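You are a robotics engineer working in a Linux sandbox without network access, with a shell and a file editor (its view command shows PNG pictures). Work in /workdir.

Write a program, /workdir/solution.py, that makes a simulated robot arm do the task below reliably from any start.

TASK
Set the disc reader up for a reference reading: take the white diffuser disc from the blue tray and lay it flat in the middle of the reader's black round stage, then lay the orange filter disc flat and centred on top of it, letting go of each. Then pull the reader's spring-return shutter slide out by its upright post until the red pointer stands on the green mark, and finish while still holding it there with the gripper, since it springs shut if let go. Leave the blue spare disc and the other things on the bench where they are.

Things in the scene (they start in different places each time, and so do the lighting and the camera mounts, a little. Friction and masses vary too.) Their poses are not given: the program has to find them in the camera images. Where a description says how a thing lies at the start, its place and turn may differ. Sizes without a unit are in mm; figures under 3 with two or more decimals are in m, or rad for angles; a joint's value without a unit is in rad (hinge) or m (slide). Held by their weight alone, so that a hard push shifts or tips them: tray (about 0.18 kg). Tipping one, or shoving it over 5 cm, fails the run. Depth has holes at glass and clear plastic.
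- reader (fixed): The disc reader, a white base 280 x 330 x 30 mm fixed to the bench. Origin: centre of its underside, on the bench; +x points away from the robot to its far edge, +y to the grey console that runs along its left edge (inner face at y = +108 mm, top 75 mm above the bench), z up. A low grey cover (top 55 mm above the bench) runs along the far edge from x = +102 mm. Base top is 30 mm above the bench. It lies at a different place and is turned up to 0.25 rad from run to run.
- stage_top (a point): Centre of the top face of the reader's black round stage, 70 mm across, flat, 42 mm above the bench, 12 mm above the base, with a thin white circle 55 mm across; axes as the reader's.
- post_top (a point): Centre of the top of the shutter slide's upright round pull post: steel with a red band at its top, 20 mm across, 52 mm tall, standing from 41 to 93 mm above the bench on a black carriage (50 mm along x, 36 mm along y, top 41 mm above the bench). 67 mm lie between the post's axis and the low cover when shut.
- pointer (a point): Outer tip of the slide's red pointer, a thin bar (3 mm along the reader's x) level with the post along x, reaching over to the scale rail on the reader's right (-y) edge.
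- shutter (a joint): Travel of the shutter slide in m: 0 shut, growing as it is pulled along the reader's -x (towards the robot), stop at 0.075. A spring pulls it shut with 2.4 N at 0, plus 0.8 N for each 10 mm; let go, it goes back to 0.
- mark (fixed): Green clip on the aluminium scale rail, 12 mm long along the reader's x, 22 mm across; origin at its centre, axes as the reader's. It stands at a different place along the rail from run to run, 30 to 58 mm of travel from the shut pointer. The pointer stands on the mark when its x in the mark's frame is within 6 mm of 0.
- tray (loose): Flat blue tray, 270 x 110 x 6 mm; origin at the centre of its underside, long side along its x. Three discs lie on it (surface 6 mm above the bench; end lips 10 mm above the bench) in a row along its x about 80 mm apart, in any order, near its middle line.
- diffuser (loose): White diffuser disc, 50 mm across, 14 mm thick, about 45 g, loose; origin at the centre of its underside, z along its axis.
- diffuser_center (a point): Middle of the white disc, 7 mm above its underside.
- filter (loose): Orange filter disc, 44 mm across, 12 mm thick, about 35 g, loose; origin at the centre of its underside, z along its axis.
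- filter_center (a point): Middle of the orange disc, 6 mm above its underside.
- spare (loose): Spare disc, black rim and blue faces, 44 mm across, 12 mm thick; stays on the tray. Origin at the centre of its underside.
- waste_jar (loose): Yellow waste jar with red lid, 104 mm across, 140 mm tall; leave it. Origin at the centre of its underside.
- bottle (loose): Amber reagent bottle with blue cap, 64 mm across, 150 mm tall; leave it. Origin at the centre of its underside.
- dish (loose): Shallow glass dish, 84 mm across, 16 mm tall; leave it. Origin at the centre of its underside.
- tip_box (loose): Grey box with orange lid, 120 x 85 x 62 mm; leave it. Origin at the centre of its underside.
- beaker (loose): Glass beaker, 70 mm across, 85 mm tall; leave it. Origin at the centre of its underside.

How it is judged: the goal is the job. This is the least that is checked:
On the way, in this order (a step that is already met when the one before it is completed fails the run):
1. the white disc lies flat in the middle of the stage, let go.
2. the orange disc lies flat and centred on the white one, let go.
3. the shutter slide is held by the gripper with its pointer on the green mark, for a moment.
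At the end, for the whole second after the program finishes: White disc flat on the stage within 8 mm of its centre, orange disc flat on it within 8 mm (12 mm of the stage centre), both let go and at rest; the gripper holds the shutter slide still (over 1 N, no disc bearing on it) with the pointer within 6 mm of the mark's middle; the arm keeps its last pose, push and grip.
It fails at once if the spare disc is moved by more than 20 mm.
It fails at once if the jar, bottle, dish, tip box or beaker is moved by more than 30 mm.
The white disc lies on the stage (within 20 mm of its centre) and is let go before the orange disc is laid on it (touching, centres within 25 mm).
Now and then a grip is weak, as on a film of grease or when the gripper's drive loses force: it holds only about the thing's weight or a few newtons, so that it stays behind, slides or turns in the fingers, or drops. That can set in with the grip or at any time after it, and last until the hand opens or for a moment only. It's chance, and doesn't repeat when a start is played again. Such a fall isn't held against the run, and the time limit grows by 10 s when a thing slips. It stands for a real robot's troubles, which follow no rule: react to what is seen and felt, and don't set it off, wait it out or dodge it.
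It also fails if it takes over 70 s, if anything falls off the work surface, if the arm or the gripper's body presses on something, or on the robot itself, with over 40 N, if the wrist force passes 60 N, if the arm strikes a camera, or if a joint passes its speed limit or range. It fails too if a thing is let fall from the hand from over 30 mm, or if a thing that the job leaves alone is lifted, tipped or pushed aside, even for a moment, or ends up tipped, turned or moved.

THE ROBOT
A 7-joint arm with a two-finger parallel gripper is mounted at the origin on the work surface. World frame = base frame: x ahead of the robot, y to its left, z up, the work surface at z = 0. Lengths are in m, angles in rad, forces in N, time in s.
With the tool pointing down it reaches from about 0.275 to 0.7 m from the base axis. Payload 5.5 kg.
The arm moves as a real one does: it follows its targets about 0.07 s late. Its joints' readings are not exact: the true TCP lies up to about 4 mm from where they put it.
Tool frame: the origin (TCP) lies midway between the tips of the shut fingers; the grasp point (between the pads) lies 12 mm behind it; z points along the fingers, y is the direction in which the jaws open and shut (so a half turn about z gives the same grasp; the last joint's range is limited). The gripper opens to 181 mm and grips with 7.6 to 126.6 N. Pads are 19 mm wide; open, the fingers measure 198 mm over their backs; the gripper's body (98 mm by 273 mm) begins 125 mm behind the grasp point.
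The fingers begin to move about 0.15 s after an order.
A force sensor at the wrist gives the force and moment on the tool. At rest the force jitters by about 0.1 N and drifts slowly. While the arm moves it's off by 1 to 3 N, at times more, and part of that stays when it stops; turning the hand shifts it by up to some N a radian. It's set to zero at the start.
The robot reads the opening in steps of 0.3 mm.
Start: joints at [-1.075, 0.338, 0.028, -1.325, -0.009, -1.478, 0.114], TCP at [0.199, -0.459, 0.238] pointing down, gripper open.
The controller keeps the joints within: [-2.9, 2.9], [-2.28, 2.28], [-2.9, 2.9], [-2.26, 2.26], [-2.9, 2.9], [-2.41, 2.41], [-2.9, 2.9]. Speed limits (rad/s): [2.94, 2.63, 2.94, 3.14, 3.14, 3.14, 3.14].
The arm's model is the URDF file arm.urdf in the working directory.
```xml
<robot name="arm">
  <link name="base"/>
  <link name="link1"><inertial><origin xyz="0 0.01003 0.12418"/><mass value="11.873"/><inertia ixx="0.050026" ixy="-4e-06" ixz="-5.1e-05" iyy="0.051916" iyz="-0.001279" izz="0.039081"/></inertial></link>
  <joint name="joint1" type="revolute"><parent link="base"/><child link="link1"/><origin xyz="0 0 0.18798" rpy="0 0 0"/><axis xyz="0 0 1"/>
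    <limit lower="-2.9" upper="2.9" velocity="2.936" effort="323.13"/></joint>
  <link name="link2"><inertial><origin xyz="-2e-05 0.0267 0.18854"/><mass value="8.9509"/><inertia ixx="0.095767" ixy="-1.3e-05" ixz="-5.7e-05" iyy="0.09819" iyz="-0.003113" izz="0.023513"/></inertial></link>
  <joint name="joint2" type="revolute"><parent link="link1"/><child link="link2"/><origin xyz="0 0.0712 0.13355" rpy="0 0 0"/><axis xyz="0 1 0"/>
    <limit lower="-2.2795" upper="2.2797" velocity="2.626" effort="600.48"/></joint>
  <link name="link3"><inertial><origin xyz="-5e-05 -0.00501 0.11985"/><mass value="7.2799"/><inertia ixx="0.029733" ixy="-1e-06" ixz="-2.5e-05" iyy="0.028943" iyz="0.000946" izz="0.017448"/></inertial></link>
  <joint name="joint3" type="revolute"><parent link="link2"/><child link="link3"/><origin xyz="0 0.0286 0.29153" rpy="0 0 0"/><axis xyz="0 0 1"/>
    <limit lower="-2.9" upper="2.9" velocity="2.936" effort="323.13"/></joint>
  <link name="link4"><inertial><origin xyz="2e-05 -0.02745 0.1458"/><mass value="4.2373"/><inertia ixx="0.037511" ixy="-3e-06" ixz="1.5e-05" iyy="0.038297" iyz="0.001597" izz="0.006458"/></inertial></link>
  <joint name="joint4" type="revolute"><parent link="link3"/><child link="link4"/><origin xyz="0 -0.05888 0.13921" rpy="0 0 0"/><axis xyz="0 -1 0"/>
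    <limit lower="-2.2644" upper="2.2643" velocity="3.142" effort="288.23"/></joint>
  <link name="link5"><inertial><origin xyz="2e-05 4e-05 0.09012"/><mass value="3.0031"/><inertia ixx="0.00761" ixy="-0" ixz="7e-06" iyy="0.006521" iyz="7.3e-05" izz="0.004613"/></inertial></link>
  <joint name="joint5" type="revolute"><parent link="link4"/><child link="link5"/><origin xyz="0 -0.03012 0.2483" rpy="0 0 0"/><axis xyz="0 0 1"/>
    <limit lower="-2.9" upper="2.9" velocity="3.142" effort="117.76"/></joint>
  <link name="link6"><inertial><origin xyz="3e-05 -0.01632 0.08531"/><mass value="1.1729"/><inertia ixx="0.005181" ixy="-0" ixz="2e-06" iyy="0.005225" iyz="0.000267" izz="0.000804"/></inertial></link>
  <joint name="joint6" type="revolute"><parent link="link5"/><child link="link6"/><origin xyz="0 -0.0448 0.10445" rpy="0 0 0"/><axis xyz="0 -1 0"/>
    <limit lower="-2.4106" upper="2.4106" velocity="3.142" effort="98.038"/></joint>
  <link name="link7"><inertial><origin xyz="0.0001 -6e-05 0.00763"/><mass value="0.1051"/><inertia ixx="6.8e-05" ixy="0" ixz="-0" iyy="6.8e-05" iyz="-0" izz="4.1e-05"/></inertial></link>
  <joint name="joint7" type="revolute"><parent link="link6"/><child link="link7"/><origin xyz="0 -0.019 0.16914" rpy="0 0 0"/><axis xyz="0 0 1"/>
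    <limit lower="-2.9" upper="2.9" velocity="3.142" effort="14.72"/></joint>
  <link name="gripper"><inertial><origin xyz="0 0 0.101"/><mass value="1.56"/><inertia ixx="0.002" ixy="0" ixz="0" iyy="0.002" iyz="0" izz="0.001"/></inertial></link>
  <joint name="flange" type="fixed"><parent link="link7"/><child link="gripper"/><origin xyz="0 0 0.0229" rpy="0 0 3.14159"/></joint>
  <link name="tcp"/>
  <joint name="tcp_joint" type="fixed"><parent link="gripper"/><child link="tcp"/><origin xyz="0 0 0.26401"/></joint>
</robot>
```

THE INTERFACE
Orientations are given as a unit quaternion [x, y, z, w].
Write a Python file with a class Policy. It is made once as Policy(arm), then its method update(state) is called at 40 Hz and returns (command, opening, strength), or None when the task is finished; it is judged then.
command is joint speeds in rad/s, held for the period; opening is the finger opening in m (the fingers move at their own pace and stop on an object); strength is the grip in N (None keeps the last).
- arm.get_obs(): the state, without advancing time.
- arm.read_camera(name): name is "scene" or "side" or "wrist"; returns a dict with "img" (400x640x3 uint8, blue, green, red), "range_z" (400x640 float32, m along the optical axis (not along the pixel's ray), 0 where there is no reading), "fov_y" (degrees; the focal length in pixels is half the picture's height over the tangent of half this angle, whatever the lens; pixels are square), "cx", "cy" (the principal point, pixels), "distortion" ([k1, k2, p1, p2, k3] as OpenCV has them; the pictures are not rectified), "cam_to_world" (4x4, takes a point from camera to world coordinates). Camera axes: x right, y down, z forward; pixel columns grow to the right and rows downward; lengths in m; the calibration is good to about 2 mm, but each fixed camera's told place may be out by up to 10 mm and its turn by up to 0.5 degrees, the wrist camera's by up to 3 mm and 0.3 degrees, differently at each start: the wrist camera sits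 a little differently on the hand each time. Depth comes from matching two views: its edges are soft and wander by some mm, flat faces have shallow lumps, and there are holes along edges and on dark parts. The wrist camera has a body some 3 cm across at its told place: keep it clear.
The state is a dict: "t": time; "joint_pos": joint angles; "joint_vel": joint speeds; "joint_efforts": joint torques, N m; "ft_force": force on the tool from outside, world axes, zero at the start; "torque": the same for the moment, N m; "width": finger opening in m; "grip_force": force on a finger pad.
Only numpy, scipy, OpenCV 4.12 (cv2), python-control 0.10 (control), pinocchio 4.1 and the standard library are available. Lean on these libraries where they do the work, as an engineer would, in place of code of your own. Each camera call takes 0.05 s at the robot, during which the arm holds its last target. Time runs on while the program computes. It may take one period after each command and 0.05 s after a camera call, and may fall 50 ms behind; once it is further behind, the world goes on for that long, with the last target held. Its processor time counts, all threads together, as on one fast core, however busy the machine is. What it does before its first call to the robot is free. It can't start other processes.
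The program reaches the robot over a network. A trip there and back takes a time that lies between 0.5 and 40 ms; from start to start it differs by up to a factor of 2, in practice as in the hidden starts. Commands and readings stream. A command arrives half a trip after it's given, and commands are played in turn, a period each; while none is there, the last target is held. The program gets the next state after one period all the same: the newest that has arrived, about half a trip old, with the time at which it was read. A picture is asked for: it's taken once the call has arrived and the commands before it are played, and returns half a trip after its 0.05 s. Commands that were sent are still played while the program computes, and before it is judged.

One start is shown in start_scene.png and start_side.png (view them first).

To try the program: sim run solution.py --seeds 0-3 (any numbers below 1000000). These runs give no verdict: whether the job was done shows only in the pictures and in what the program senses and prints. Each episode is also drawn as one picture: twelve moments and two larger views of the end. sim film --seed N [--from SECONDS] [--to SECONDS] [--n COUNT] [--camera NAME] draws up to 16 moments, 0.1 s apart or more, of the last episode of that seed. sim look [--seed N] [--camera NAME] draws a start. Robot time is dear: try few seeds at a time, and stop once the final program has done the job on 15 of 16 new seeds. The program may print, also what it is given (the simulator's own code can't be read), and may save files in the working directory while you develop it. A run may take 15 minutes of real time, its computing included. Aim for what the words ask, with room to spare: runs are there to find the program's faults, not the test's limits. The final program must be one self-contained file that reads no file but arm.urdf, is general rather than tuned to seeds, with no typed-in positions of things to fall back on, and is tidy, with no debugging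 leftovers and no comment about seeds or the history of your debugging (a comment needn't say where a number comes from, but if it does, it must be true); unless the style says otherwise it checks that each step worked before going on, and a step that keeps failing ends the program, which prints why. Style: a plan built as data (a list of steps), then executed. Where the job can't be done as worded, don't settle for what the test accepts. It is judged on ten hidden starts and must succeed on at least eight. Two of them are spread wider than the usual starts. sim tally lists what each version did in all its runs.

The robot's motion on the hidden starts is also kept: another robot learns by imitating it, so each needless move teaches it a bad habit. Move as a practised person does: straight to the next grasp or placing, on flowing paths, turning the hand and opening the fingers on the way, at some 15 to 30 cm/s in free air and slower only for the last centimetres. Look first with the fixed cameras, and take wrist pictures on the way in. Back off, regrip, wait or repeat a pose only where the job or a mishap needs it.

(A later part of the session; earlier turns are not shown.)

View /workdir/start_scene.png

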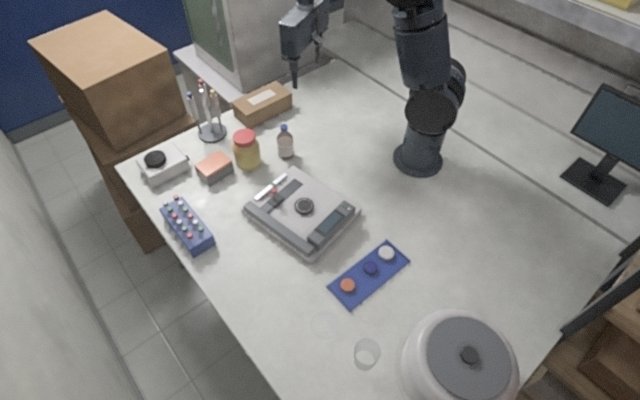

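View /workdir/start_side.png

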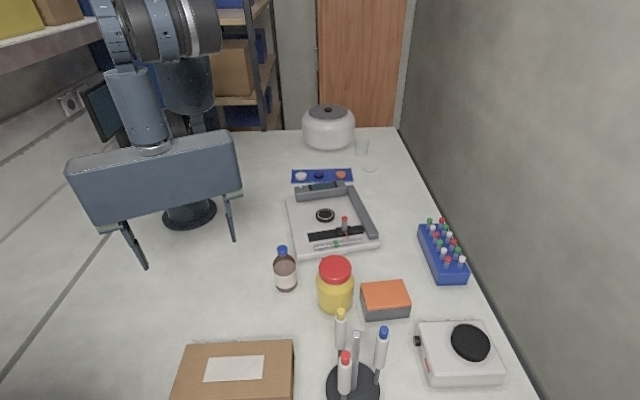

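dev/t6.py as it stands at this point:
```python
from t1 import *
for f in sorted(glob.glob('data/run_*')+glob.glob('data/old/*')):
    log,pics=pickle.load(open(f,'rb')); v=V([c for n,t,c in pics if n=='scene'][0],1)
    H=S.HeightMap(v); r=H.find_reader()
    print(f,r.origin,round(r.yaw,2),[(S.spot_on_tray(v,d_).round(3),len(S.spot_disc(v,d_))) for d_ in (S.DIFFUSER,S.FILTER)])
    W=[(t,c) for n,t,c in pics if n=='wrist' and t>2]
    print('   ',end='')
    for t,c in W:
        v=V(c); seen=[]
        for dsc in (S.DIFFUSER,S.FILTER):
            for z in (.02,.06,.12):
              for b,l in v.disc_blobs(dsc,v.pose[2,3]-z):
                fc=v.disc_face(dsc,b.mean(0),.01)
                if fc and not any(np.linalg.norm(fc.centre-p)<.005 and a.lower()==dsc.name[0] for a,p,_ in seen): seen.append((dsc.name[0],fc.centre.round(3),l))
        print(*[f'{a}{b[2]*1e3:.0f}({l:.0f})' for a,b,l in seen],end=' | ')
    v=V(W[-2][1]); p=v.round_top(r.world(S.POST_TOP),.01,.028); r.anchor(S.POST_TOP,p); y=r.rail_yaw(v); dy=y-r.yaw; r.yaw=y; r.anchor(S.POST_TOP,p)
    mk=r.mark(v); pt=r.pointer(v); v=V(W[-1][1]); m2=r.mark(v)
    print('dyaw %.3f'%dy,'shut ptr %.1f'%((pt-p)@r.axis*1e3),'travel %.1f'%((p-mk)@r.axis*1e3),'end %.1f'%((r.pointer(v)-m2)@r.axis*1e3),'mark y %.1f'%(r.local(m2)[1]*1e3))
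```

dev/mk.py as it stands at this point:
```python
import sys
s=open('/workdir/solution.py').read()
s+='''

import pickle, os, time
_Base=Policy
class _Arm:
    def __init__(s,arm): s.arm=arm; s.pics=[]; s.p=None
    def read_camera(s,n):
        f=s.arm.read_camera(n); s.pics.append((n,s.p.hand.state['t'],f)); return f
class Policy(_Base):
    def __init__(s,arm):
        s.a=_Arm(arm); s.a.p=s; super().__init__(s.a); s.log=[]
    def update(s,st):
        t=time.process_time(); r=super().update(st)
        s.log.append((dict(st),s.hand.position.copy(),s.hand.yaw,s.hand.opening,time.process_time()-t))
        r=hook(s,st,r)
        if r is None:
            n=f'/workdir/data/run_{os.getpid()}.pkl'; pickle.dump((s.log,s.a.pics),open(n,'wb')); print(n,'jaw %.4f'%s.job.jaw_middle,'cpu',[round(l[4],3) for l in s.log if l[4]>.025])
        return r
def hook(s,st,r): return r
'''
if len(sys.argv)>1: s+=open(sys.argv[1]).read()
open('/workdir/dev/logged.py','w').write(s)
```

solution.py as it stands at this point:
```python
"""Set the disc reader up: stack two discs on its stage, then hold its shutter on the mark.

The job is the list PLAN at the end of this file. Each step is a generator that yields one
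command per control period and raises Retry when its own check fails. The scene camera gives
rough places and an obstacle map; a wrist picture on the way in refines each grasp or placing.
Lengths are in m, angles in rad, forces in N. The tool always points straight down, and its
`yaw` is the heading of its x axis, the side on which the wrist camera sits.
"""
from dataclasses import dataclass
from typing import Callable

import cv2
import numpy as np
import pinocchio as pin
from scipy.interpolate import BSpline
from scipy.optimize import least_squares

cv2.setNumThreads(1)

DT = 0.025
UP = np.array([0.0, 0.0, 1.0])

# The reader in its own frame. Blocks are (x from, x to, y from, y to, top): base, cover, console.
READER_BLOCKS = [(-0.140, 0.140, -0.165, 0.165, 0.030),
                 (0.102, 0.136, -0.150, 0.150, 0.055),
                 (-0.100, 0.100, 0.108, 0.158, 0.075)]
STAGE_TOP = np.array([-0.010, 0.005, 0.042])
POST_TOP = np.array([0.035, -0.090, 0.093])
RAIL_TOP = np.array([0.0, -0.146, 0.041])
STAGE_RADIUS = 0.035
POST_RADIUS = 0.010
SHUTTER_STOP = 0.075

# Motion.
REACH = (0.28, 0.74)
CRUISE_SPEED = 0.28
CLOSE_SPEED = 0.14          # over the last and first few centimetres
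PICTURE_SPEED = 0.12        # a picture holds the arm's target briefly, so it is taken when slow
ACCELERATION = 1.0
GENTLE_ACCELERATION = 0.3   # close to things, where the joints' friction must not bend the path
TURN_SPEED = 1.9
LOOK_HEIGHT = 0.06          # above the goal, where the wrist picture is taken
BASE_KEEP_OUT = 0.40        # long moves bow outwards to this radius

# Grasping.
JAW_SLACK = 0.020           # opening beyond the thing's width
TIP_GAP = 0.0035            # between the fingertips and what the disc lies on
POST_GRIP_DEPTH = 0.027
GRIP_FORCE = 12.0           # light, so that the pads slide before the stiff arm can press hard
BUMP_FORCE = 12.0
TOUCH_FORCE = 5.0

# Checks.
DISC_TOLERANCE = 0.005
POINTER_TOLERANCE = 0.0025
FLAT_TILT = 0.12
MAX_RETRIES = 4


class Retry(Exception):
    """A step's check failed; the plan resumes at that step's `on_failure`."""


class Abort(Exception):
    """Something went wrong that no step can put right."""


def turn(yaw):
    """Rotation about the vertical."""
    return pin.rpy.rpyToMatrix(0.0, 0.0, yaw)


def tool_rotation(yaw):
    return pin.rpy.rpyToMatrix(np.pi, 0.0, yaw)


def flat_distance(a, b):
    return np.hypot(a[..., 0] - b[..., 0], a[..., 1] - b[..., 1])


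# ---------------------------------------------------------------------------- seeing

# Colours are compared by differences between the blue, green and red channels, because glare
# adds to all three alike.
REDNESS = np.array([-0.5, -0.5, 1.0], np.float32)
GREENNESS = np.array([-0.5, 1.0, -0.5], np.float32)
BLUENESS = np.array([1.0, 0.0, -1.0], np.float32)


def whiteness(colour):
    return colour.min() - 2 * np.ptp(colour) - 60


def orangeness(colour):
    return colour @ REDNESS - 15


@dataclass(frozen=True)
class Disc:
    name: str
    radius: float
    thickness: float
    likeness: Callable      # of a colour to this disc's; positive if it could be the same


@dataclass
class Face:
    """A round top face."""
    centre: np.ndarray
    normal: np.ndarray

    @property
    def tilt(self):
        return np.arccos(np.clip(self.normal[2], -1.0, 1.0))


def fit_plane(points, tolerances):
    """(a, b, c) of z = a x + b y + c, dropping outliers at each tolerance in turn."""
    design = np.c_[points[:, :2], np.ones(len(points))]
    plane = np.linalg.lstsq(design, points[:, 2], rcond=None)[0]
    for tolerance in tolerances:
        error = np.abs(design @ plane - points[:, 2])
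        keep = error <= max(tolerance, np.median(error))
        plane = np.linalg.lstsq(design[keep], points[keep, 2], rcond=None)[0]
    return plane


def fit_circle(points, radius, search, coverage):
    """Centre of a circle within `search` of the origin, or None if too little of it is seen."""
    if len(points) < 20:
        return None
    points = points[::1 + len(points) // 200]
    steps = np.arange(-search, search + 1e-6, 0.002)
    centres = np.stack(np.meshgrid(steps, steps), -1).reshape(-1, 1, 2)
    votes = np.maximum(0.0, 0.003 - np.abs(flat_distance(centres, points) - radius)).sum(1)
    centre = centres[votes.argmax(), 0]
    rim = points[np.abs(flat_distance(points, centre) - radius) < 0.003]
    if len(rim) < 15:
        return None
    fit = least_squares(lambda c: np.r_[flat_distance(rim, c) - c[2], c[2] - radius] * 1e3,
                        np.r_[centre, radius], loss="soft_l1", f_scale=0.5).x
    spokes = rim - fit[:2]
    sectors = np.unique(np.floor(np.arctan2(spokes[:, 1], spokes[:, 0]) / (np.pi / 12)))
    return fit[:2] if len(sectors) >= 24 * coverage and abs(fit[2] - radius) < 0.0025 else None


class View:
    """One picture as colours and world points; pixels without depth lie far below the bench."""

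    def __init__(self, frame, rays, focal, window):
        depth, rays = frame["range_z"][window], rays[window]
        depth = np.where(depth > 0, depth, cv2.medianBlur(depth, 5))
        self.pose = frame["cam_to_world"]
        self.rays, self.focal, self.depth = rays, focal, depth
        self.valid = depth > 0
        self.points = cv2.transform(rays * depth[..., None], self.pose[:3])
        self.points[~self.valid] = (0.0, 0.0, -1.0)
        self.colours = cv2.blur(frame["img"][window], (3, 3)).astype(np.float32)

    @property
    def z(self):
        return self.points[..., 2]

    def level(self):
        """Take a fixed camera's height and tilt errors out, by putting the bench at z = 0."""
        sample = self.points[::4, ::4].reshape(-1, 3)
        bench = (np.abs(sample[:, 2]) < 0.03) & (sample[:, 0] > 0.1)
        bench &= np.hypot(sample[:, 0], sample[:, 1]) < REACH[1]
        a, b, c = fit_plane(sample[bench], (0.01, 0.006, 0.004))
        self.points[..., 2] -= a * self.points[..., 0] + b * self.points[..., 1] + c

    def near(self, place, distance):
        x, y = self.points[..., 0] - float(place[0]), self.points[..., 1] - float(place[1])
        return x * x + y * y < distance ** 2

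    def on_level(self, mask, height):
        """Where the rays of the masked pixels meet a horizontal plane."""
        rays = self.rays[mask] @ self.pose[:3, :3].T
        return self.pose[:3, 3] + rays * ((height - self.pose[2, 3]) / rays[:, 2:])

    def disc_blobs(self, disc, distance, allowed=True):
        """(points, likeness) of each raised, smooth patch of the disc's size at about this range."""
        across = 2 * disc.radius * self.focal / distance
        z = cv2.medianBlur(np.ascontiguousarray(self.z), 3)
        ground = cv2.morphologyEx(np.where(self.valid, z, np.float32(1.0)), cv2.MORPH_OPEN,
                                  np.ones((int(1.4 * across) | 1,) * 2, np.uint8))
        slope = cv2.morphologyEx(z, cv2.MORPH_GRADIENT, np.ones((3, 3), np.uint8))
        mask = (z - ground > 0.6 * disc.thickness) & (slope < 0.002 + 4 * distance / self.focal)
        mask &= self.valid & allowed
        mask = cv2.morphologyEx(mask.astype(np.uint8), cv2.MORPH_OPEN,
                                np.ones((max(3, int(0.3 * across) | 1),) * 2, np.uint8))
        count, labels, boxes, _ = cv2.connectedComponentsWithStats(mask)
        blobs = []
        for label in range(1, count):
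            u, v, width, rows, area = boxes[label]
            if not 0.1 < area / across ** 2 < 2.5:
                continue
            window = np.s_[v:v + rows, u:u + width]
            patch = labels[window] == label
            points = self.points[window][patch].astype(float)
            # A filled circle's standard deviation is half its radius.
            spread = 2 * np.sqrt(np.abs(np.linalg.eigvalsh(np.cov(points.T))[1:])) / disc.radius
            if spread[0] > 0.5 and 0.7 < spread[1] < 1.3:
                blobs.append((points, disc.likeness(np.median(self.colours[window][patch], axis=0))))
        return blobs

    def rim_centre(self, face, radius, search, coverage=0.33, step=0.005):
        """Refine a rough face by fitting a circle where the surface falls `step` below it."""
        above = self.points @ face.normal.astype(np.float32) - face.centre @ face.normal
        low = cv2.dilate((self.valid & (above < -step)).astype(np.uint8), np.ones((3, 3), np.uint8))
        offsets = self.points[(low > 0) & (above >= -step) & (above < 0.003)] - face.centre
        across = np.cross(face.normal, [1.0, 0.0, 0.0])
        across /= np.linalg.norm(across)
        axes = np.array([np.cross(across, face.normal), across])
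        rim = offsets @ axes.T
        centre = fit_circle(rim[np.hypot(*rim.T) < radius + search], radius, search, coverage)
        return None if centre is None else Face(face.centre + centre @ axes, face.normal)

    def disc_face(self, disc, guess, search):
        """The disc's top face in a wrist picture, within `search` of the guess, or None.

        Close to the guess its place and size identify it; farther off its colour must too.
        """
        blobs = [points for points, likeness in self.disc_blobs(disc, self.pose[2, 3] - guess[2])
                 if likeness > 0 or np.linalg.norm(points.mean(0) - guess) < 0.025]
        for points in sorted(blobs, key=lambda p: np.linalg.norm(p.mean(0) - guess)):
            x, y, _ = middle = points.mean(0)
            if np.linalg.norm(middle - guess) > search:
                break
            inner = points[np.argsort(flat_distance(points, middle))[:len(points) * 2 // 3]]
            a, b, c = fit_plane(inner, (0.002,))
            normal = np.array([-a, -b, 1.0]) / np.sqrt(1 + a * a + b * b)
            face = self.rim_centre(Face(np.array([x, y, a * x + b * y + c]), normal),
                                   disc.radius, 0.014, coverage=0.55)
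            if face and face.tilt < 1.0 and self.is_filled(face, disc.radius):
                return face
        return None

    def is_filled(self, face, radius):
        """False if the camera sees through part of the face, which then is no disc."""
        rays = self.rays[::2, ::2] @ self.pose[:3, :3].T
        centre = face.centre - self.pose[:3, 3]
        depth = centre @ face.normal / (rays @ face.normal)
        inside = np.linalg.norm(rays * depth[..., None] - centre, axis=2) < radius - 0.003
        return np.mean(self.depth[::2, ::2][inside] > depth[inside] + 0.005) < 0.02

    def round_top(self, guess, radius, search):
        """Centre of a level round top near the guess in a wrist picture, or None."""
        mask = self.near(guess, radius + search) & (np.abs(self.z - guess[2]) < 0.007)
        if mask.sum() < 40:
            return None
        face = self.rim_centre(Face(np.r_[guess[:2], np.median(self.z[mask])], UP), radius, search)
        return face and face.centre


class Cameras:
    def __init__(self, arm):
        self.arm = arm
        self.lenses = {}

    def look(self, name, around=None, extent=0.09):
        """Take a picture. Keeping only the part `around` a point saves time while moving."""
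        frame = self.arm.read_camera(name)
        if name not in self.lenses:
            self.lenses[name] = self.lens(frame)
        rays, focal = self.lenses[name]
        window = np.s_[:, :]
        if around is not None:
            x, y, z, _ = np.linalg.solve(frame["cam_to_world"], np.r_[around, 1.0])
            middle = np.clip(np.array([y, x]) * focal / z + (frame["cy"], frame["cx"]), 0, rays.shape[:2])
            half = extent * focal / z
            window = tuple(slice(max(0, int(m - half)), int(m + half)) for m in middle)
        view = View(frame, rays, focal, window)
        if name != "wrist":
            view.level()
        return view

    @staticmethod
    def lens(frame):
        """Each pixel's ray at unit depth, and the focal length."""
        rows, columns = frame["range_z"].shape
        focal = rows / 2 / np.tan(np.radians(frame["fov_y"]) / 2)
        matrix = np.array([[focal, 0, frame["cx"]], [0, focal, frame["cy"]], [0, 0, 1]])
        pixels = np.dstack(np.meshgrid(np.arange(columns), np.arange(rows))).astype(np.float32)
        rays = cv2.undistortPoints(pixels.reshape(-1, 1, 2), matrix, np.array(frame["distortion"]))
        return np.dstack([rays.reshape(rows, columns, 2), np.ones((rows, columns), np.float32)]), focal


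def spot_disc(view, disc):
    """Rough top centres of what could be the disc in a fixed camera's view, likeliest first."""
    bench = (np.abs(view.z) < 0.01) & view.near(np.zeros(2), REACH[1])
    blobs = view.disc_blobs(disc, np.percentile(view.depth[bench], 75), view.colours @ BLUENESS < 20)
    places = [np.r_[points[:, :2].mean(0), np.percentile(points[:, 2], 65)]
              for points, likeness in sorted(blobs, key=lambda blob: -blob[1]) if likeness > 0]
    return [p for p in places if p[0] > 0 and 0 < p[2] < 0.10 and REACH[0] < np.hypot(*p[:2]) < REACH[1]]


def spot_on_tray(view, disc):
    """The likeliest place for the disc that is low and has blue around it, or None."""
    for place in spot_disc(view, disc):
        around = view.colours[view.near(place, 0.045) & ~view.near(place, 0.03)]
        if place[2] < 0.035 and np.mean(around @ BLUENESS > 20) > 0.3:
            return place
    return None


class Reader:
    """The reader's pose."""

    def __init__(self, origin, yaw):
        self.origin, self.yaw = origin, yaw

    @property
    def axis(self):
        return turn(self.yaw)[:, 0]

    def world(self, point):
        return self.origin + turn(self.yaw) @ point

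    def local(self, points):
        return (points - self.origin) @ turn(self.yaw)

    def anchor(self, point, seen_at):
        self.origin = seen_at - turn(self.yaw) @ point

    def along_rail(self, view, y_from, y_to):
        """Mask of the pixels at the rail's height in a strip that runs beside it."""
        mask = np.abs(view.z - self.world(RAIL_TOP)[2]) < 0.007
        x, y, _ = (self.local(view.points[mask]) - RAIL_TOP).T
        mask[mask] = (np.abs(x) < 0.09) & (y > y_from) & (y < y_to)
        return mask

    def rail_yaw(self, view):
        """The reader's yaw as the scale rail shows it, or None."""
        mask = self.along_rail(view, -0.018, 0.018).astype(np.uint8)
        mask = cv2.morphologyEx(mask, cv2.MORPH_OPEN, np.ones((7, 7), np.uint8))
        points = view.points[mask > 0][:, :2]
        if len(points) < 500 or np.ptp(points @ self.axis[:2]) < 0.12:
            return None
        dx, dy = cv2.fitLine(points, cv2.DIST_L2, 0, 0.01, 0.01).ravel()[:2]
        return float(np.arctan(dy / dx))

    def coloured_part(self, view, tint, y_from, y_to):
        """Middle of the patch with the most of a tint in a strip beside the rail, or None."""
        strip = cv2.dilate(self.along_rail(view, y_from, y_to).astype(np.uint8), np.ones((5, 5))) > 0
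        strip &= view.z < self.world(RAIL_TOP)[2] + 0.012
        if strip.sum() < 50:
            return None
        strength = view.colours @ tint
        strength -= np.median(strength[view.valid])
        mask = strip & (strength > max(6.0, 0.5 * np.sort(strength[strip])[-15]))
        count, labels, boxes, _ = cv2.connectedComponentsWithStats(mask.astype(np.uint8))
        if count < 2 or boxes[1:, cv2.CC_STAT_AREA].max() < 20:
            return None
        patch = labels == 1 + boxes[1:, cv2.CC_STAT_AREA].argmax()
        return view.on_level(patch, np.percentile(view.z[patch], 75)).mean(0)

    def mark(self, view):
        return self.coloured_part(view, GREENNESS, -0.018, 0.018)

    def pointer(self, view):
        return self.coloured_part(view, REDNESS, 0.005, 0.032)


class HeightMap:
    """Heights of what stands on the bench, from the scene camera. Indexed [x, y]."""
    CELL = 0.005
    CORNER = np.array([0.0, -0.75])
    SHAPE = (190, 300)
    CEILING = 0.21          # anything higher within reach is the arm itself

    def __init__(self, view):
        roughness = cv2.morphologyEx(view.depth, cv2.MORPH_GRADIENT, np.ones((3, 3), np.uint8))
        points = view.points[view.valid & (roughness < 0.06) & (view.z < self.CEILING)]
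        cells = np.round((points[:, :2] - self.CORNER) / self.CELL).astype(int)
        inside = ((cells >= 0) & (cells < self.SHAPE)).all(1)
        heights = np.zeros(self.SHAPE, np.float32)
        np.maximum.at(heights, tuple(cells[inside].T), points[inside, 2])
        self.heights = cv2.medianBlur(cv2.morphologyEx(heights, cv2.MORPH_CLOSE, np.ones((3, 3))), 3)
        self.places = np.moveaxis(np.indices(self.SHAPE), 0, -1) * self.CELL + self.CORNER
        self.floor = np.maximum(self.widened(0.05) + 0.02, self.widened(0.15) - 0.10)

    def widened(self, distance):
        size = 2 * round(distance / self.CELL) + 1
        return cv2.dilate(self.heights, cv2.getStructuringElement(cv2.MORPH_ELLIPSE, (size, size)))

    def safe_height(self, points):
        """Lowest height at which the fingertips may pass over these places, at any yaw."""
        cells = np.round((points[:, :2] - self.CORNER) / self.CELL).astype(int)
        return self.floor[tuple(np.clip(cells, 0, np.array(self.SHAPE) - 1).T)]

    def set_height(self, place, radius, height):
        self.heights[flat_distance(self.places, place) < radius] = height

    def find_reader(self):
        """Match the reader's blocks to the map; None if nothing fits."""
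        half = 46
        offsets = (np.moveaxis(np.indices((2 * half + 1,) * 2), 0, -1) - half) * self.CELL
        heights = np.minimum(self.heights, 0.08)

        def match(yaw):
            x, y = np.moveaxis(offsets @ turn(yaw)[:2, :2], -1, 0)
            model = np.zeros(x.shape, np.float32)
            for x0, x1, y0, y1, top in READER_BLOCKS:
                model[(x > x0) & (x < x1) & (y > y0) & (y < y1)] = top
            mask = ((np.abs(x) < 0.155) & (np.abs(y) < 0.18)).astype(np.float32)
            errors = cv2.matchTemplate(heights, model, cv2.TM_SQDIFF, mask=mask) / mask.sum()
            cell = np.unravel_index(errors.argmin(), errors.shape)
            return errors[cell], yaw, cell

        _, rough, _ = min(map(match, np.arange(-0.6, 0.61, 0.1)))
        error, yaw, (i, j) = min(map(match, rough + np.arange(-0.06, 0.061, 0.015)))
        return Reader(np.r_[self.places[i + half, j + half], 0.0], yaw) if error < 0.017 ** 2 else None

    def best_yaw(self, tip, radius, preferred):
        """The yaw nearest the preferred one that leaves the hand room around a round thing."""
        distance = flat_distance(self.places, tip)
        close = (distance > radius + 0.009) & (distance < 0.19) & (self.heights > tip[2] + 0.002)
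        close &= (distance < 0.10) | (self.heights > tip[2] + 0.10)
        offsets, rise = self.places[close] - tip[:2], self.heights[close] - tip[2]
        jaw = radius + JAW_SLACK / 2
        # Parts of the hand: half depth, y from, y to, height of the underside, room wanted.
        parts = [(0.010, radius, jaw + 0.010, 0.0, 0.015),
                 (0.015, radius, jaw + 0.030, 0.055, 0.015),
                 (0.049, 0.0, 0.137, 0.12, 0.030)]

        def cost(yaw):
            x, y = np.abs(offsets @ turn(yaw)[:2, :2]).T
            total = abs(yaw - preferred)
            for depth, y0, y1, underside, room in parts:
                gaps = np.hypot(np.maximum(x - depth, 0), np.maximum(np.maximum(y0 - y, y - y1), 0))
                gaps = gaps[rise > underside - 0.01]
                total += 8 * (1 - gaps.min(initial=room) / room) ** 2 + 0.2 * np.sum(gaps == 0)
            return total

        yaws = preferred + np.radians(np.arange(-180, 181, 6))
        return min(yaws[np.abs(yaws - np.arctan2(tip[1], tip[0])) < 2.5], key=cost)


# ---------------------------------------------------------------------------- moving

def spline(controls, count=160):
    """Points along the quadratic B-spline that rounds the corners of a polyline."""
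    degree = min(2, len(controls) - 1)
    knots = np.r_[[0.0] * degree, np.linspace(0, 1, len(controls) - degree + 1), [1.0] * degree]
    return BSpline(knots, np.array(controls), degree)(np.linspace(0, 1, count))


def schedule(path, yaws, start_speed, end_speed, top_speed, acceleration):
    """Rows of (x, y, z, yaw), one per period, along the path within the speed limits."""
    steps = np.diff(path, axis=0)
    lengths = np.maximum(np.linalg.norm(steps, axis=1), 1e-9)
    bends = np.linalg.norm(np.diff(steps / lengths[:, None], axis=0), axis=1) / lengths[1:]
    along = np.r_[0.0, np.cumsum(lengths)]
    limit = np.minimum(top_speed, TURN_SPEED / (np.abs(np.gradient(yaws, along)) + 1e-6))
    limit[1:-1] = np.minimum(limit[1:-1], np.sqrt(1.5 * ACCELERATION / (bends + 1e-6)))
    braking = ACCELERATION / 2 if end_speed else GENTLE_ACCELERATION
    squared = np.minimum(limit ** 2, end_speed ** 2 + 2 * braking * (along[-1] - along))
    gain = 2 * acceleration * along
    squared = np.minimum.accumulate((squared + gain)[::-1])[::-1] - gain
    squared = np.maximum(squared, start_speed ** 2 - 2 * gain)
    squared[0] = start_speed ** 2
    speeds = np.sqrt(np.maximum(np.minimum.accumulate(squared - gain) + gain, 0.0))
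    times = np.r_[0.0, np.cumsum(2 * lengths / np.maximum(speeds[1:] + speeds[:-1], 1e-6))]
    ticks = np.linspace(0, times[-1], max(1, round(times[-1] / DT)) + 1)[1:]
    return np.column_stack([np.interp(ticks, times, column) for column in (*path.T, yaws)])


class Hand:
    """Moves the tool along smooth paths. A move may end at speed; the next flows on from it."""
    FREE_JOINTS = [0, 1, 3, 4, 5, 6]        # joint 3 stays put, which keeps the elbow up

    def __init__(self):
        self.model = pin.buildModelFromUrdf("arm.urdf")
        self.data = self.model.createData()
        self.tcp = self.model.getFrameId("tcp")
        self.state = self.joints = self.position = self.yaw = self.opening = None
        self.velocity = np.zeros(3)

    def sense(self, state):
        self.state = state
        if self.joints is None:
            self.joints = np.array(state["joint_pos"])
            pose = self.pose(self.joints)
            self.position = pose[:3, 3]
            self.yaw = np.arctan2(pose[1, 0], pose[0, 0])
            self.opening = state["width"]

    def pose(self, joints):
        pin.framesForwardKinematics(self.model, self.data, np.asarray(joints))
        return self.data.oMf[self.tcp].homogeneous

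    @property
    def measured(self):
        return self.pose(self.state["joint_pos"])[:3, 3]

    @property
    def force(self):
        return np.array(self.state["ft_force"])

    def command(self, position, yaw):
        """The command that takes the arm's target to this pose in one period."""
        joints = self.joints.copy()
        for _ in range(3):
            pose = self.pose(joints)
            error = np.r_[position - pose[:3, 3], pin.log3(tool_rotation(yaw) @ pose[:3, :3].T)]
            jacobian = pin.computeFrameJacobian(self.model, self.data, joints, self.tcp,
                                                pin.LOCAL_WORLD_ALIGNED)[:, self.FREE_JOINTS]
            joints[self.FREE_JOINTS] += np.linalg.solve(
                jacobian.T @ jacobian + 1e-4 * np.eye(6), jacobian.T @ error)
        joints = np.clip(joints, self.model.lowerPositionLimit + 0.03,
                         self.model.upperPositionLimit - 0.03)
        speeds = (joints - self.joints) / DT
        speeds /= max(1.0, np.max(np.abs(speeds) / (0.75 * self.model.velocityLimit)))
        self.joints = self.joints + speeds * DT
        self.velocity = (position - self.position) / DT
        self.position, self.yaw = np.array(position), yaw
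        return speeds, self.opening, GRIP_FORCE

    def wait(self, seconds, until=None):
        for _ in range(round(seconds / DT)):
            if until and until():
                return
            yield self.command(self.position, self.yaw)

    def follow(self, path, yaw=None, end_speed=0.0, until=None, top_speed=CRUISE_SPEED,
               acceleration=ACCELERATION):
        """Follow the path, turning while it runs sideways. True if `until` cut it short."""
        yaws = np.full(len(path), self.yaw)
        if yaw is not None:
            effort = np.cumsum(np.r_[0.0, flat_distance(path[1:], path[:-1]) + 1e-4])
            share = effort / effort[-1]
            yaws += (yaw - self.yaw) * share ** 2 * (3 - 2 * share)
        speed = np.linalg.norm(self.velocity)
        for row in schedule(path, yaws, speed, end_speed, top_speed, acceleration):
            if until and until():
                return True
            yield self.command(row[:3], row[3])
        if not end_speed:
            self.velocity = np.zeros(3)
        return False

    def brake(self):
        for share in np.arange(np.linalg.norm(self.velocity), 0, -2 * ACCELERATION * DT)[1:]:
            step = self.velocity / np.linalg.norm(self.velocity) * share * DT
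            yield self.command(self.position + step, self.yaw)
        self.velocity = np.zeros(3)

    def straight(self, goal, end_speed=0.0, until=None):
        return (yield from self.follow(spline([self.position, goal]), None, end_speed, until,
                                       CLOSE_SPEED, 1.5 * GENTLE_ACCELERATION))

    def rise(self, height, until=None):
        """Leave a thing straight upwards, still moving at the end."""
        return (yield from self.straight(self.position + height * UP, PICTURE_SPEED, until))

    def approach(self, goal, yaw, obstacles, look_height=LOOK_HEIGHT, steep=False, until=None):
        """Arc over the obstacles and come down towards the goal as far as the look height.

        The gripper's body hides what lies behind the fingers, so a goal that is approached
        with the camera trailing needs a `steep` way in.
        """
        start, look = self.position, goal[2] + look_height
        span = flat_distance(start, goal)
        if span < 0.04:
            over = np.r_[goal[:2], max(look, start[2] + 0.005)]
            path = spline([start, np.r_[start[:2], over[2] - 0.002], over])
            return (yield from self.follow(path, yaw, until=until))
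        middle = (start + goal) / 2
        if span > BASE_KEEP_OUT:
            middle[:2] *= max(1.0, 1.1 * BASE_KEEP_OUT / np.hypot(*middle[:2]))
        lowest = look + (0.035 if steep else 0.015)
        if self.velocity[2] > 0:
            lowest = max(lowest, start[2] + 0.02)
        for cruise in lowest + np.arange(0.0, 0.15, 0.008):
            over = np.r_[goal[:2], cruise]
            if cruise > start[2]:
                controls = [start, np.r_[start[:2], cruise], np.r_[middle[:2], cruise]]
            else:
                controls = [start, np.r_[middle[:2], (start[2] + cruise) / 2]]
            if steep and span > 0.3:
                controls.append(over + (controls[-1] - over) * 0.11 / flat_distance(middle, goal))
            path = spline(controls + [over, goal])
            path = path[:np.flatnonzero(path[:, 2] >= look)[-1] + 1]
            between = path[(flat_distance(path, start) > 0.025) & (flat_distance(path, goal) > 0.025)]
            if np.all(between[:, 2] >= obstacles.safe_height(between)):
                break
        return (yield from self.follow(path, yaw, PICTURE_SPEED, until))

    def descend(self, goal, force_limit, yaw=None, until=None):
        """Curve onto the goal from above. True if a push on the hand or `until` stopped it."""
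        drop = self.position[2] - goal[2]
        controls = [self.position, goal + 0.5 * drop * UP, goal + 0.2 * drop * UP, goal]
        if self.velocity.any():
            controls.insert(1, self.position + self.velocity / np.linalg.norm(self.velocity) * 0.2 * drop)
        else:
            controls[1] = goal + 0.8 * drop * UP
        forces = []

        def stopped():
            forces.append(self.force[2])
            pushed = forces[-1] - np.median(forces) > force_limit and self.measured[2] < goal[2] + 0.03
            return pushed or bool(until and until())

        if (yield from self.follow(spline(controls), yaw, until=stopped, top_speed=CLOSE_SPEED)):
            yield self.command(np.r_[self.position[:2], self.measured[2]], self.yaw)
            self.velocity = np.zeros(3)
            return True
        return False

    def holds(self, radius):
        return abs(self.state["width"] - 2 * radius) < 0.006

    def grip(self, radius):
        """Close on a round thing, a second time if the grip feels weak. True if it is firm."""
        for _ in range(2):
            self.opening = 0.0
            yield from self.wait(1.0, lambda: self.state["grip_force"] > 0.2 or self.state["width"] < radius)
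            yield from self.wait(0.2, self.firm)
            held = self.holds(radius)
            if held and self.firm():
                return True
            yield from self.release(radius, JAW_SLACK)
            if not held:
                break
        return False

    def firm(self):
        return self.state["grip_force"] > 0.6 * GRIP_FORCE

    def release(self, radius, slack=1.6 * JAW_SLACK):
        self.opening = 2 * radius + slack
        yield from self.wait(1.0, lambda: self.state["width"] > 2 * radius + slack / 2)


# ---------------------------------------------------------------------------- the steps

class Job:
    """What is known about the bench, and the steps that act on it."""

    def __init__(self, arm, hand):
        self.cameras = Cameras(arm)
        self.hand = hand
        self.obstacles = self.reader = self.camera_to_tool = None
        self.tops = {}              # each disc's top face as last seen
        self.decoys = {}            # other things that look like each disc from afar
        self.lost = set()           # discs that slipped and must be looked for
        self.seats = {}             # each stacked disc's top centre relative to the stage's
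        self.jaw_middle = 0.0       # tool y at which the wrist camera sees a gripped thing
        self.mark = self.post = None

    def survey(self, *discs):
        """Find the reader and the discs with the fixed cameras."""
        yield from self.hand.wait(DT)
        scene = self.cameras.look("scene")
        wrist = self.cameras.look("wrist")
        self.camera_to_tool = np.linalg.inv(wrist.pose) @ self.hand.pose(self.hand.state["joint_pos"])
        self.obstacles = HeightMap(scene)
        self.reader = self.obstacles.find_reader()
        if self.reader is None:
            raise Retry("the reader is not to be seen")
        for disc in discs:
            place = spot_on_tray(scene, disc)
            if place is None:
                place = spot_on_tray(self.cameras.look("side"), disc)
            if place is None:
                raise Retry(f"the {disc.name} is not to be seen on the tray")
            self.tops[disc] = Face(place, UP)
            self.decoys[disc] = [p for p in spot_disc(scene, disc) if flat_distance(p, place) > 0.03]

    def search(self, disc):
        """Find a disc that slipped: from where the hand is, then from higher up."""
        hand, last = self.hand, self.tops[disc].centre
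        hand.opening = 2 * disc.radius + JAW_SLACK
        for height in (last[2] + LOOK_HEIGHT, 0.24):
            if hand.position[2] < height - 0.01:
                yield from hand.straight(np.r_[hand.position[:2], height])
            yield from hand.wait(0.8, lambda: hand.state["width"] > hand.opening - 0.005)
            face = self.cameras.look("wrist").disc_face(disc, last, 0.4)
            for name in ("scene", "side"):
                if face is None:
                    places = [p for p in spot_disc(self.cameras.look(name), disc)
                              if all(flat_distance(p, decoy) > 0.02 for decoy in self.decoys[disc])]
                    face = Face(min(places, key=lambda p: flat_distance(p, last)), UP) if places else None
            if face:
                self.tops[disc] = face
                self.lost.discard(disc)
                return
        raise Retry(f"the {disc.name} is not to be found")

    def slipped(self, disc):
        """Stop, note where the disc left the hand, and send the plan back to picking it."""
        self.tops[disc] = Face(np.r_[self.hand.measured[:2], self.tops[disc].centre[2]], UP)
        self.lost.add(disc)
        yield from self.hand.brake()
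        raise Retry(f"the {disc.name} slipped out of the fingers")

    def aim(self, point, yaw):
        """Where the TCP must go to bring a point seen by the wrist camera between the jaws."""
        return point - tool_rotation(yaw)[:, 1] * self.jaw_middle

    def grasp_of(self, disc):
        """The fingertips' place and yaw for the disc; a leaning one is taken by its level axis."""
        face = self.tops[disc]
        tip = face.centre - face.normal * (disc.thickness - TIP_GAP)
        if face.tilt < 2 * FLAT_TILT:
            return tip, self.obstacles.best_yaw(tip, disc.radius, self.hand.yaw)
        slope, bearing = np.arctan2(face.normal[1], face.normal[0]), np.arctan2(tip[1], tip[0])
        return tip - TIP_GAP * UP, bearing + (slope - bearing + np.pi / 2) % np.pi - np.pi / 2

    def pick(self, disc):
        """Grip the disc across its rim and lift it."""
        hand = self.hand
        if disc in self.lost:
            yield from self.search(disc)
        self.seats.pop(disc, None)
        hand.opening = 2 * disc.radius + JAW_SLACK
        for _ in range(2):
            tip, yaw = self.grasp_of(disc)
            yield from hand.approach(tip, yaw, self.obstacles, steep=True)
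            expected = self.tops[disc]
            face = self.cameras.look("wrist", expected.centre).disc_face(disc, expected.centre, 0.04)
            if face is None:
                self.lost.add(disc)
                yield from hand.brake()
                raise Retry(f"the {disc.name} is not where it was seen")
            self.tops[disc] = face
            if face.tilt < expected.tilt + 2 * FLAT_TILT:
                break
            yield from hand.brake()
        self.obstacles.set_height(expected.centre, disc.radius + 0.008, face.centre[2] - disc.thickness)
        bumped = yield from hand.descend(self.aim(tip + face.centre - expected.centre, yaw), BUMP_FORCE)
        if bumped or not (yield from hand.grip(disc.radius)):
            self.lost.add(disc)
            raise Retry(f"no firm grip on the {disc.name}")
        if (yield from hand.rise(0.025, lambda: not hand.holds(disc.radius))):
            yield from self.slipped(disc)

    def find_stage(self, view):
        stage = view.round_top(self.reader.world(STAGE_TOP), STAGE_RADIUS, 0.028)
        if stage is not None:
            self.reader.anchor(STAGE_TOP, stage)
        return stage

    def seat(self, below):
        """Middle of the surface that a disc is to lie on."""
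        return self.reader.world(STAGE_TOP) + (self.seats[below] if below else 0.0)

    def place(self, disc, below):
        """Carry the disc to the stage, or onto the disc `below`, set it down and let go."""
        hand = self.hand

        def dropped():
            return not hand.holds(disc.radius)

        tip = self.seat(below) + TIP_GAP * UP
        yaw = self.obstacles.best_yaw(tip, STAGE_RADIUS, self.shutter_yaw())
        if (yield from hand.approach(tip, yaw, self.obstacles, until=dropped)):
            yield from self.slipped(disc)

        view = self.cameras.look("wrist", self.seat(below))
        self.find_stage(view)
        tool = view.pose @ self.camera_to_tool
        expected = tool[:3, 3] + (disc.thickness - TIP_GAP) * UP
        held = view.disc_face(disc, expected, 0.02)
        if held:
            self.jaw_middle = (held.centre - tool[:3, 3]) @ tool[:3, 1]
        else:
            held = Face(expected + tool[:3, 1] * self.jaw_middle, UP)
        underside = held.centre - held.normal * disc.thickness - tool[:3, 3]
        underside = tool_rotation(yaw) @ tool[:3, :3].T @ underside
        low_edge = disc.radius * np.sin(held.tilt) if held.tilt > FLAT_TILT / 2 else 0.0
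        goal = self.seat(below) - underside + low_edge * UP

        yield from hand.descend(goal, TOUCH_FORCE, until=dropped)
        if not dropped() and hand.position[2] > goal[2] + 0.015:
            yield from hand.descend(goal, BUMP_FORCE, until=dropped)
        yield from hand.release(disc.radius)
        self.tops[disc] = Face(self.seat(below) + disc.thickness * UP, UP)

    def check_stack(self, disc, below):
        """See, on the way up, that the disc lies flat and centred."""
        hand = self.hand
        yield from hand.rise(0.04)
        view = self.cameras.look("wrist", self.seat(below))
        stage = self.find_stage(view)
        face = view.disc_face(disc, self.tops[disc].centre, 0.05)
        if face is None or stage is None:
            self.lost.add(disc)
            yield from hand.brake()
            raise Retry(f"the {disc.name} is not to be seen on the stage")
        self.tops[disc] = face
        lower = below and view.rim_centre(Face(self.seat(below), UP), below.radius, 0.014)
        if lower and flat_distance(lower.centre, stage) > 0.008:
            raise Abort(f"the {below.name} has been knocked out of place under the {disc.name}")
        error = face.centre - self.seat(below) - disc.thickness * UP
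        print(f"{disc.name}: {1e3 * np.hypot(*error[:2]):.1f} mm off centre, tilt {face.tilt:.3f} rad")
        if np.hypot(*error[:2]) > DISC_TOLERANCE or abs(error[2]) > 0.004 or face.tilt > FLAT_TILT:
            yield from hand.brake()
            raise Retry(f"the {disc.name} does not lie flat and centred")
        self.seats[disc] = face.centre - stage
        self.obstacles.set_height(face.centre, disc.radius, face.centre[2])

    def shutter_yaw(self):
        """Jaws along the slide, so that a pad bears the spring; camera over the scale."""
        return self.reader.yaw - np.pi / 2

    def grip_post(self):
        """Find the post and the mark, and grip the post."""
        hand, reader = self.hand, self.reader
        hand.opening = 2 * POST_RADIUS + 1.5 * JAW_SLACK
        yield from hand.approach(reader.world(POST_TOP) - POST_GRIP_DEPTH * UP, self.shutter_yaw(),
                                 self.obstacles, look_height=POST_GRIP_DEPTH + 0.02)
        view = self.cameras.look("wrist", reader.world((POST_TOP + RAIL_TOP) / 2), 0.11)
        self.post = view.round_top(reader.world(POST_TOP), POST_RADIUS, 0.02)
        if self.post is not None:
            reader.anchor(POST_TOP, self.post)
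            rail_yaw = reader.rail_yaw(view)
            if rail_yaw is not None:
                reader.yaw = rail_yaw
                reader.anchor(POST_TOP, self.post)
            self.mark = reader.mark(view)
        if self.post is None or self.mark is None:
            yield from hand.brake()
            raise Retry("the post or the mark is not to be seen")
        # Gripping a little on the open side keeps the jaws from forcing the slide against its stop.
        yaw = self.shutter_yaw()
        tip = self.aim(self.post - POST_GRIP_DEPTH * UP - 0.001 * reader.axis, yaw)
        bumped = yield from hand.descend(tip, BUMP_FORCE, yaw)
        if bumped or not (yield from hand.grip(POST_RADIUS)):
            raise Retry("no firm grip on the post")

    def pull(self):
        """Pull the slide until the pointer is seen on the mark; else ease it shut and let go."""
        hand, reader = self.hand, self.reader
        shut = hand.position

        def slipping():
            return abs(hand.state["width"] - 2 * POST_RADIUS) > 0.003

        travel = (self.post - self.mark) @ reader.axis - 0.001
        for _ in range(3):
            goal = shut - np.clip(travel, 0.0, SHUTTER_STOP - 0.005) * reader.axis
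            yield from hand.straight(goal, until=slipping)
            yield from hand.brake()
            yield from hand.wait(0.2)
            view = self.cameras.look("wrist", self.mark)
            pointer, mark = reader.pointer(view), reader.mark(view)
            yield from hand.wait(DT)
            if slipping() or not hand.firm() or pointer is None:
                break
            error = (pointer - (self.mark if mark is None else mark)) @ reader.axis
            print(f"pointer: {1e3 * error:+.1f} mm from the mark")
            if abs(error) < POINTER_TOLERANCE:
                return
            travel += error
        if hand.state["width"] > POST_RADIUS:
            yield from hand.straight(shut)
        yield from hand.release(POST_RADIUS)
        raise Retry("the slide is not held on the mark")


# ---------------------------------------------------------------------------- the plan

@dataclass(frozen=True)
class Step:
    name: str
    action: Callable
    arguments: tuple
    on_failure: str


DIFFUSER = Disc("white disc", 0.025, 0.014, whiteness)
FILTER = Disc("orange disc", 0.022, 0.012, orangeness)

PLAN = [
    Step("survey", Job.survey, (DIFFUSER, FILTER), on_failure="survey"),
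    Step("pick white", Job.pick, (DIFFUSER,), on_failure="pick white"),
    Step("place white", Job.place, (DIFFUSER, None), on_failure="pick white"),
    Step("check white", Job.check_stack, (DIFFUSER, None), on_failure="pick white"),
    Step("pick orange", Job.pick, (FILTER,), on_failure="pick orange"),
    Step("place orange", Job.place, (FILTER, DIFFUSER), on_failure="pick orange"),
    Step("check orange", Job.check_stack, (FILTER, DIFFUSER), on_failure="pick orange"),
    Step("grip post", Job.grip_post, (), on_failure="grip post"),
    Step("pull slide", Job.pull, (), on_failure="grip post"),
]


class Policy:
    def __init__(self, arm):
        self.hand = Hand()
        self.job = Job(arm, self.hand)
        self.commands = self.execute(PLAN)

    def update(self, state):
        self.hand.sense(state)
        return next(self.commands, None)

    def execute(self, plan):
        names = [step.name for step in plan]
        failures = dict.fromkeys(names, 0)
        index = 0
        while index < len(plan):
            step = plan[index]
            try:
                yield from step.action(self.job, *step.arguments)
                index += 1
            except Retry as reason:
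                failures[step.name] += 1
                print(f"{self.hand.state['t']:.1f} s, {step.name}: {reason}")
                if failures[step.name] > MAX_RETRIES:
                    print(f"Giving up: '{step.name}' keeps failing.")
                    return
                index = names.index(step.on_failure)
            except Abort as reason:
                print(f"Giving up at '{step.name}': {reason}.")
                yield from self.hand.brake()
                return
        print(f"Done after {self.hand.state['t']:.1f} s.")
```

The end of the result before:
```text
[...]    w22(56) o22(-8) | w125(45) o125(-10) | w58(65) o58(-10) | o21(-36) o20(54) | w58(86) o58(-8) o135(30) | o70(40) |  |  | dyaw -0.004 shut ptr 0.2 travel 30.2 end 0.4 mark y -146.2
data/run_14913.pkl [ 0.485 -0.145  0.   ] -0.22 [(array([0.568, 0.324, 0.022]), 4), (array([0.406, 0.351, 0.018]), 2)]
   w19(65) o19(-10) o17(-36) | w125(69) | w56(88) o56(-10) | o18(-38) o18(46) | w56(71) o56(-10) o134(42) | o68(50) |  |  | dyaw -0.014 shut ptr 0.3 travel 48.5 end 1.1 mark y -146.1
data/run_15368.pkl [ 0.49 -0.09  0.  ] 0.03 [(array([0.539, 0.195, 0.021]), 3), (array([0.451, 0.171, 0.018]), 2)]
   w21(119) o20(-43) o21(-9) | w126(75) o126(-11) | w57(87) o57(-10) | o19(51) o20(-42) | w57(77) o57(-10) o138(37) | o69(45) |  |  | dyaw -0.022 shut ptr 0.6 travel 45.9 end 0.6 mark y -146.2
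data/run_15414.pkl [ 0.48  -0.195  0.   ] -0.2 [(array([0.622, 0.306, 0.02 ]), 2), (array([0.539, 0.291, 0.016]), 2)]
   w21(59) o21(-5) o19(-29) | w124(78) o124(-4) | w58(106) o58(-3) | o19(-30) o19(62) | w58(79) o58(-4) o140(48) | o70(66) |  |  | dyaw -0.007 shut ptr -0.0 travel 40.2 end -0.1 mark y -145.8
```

```bash
cd /workdir; python - <<'E'
s=open('solution.py').read()
def rep(a,b):
    global s
    assert s.count(a)==1,(s.count(a),a)
    s=s.replace(a,b)
rep('''    return fit[:2] if len(sectors) >= 24 * coverage and abs(fit[2] - radius) < 0.0025 else None
''','''    # Rim pixels lie about a pixel inside the true edge.
    right_size = -0.0022 < fit[2] - radius < 0.0009
    return fit[:2] if right_size and len(sectors) >= 24 * coverage else None
''')
rep('''    def disc_face(self, disc, guess, search):''','''    def disc_face(self, disc, guess, search, trusted=0.025):''')
rep("Close to the guess its place and size identify it;","Within `trusted` of the guess its size identifies it;")
rep("- guess) < 0.025]","- guess) < trusted]")
rep("disc_face(disc, last, 0.4)","disc_face(disc, last, 0.4, trusted=0.0)")
open('solution.py','w').write(s)
E
python dev/t6.py | grep -v "^data" | cut -c1-150
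cat > dev/hook.py <<'E'

import random
FAULTS=None; T0=None
def hook(s,st,r):
    global FAULTS,T0
    if r is None: return r
    h=s.hand
    if FAULTS is None:
        k=len(os.listdir('/workdir/data/cnt')); open(f'/workdir/data/cnt/{os.getpid()}','w')
        FAULTS=SC[k%len(SC)].copy(); print('scenario',FAULTS)
    if T0 is not None and st['t']<T0+T1[0]: return r[0],T1[1],r[2]
    if FAULTS and s.job.reader is not None and st['grip_force']>5:
        w,kind,val=FAULTS[0]
        if abs(st['width']-w)<.003:
            L=s.job.reader.local(h.measured)
            go={'lift':h.velocity[2]>.01,'y':L[1]<val and h.measured[2]>.07,'pull':np.linalg.norm(h.velocity)>.05}[kind]
            if go: FAULTS.pop(0); T0=st['t']; T1[:]=[.25,st['width']+(val if kind=='pull' else .004)]; print('inject',kind,round(st['t'],1),L.round(3))
    return r
T1=[0,0]
SC=[[(.05,'lift',0),(.043,'lift',0),(.02,'pull',.012)],
    [(.05,'y',.30),(.043,'y',.13)],
    [(.05,'y',.20),(.043,'y',.08)],
    [(.05,'y',.10),(.043,'y',.25)]]
E
mkdir -p data/cnt; mv data/run_* data/old; python dev/mk.py dev/hook.py; for s in 30 31; do sim run dev/logged.py --seeds $s; done
```

```text
   w21(70) o19(-24) | w125(72) | w57(83) | o19(-40) o19(48) | w57(55) o134(44) | o69(54) |  |  | dyaw -0.001 shut ptr 0.5 travel 34.6 end 1.4 mark y -
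   w21(94) o20(36) | w126(83) | w58(102) | o19(46) o19(-22) | w58(84) o139(44) | o70(56) |  |  | dyaw -0.009 shut ptr 0.5 travel 48.5 end 1.1 mark y -
   w18(88) o16(54) | w128(87) | w55(101) | o16(46) | w54(82) o137(45) | o67(52) |  |  | dyaw -0.024 shut ptr -0.1 travel 41.3 end 0.1 mark y -146.9
   w22(80) o21(48) o20(-40) | w122(68) | w58(84) | o20(61) o19(-45) | w58(69) o138(45) | o70(56) |  |  | dyaw -0.016 shut ptr 0.2 travel 55.0 end 0.9 
   w18(86) | w127(60) | w55(98) | o17(-32) o17(54) | w55(76) o135(36) | o67(58) |  |  | dyaw -0.008 shut ptr 0.4 travel 43.1 end 0.4 mark y -145.8
   w23(91) o22(48) o21(-38) | w124(86) | w58(105) | o19(-40) o20(51) | w58(75) o139(43) | o70(52) |  |  | dyaw -0.010 shut ptr 0.3 travel 47.8 end 0.9
   w22(114) o20(-32) | w123(85) | w58(100) | o20(41) o20(-38) | w58(59) o135(41) | o70(49) |  |  | dyaw -0.011 shut ptr 0.2 travel 55.5 end -0.7 mark 
   w19(72) o16(44) | w123(71) | w55(88) | o16(40) o17(-36) | w55(78) o135(40) | o67(49) |  |  | dyaw -0.008 shut ptr -0.3 travel 54.0 end -0.9 mark y 
   w21(73) o20(-34) o19(38) | w121(70) | w57(90) | o19(-34) o19(41) | w57(77) o135(38) | o69(46) |  |  | dyaw -0.011 shut ptr 0.6 travel 39.3 end -0.3
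   w22(72) o19(40) o19(-36) | w123(67) | w58(91) | o20(36) | w58(69) o138(37) | o70(46) |  |  | dyaw -0.004 shut ptr 0.5 travel 41.4 end 1.2 mark y -1
   w22(83) o20(-39) o20(46) | w124(60) | w58(76) | o20(-40) o20(42) | w58(67) o142(36) | o70(42) |  |  | dyaw -0.009 shut ptr 0.3 travel 40.3 end -0.3
   w22(121) o20(55) o20(-40) | w125(95) | w58(121) | w20(-43) o20(50) o20(-32) | w58(103) o138(46) | o70(56) |  |  | dyaw -0.017 shut ptr 0.3 travel 5
   w22(56) | w125(45) | w58(65) | o21(-36) o20(54) | w58(86) o135(30) | o70(40) |  |  | dyaw -0.004 shut ptr 0.2 travel 30.2 end 0.4 mark y -146.2
   w19(65) o17(-36) | w125(69) | w56(88) | o18(-38) o18(46) | w56(71) o134(42) | o68(50) |  |  | dyaw -0.014 shut ptr 0.3 travel 48.5 end 1.1 mark y -
   w21(119) o20(-43) | w126(75) | w57(87) | o19(51) o20(-42) | w57(77) o138(37) | o69(45) |  |  | dyaw -0.022 shut ptr 0.6 travel 45.9 end 0.6 mark y 
   w21(59) o19(-29) | w124(78) | w58(106) | o19(-30) o19(62) | w58(79) o140(48) | o70(66) |  |  | dyaw -0.007 shut ptr -0.0 travel 40.2 end -0.1 mark 
seed 30: ran (26.62 s, 0.07 s of it while the program computed)
  peaks (forces smoothed over 0.04 s; joint_speed as a share of its limit): {'wrist_N': 23.28, 'joint_speed': 0.59}
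  printed:
    scenario [(0.05, 'lift', 0), (0.043, 'lift', 0), (0.02, 'pull', 0.012)]
    inject lift 4.6 [0.044 0.465 0.008]
    5.3 s, place white: the white disc slipped out of the fingers
    white disc: 0.9 mm off centre, tilt 0.011 rad
    inject lift 14.6 [-0.025  0.496  0.01 ]
    15.2 s, place orange: the orange disc slipped out of the fingers
    orange disc: 1.3 mm off centre, tilt 0.011 rad
    inject pull 23.3 [ 0.036 -0.09   0.066]
    pointer: +14.6 mm from the mark
    pointer: -12.4 mm from the mark
    pointer: -1.8 mm from the mark
    Done after 25.3 s.
    /workdir/data/run_25407.pkl jaw 0.0014 cpu [0.571, 0.053, 0.071, 0.033, 0.056, 0.064, 0.049, 0.078, 0.044, 0.037, 0.059, 0.043, 0.035, 0.041, 0.034]
seed 30 drawn, picture: /workdir/pics/film_29_30.png
1 run
seed 31: ran (27.38 s, 0.07 s of it while the program computed)
  peaks (forces smoothed over 0.04 s; joint_speed as a share of its limit): {'wrist_N': 22.52, 'joint_speed': 0.35}
  printed:
    scenario [(0.05, 'y', 0.3), (0.043, 'y', 0.13)]
    inject y 5.9 [-0.064  0.3    0.124]
    6.5 s, place white: the white disc slipped out of the fingers
    white disc: 0.6 mm off centre, tilt 0.001 rad
    inject y 17.1 [0.009 0.126 0.138]
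    18.7 s, check orange: the orange disc is not to be seen on the stage
    orange disc: 2.2 mm off centre, tilt 0.004 rad
    pointer: -0.6 mm from the mark
    Done after 26.1 s.
    /workdir/data/run_27447.pkl jaw 0.0040 cpu [0.526, 0.049, 0.093, 0.046, 0.057, 0.074, 0.049, 0.034, 0.061, 0.081, 0.043, 0.065, 0.076, 0.052, 0.035]
seed 31 drawn, picture: /workdir/pics/film_30_31.png
1 run
```

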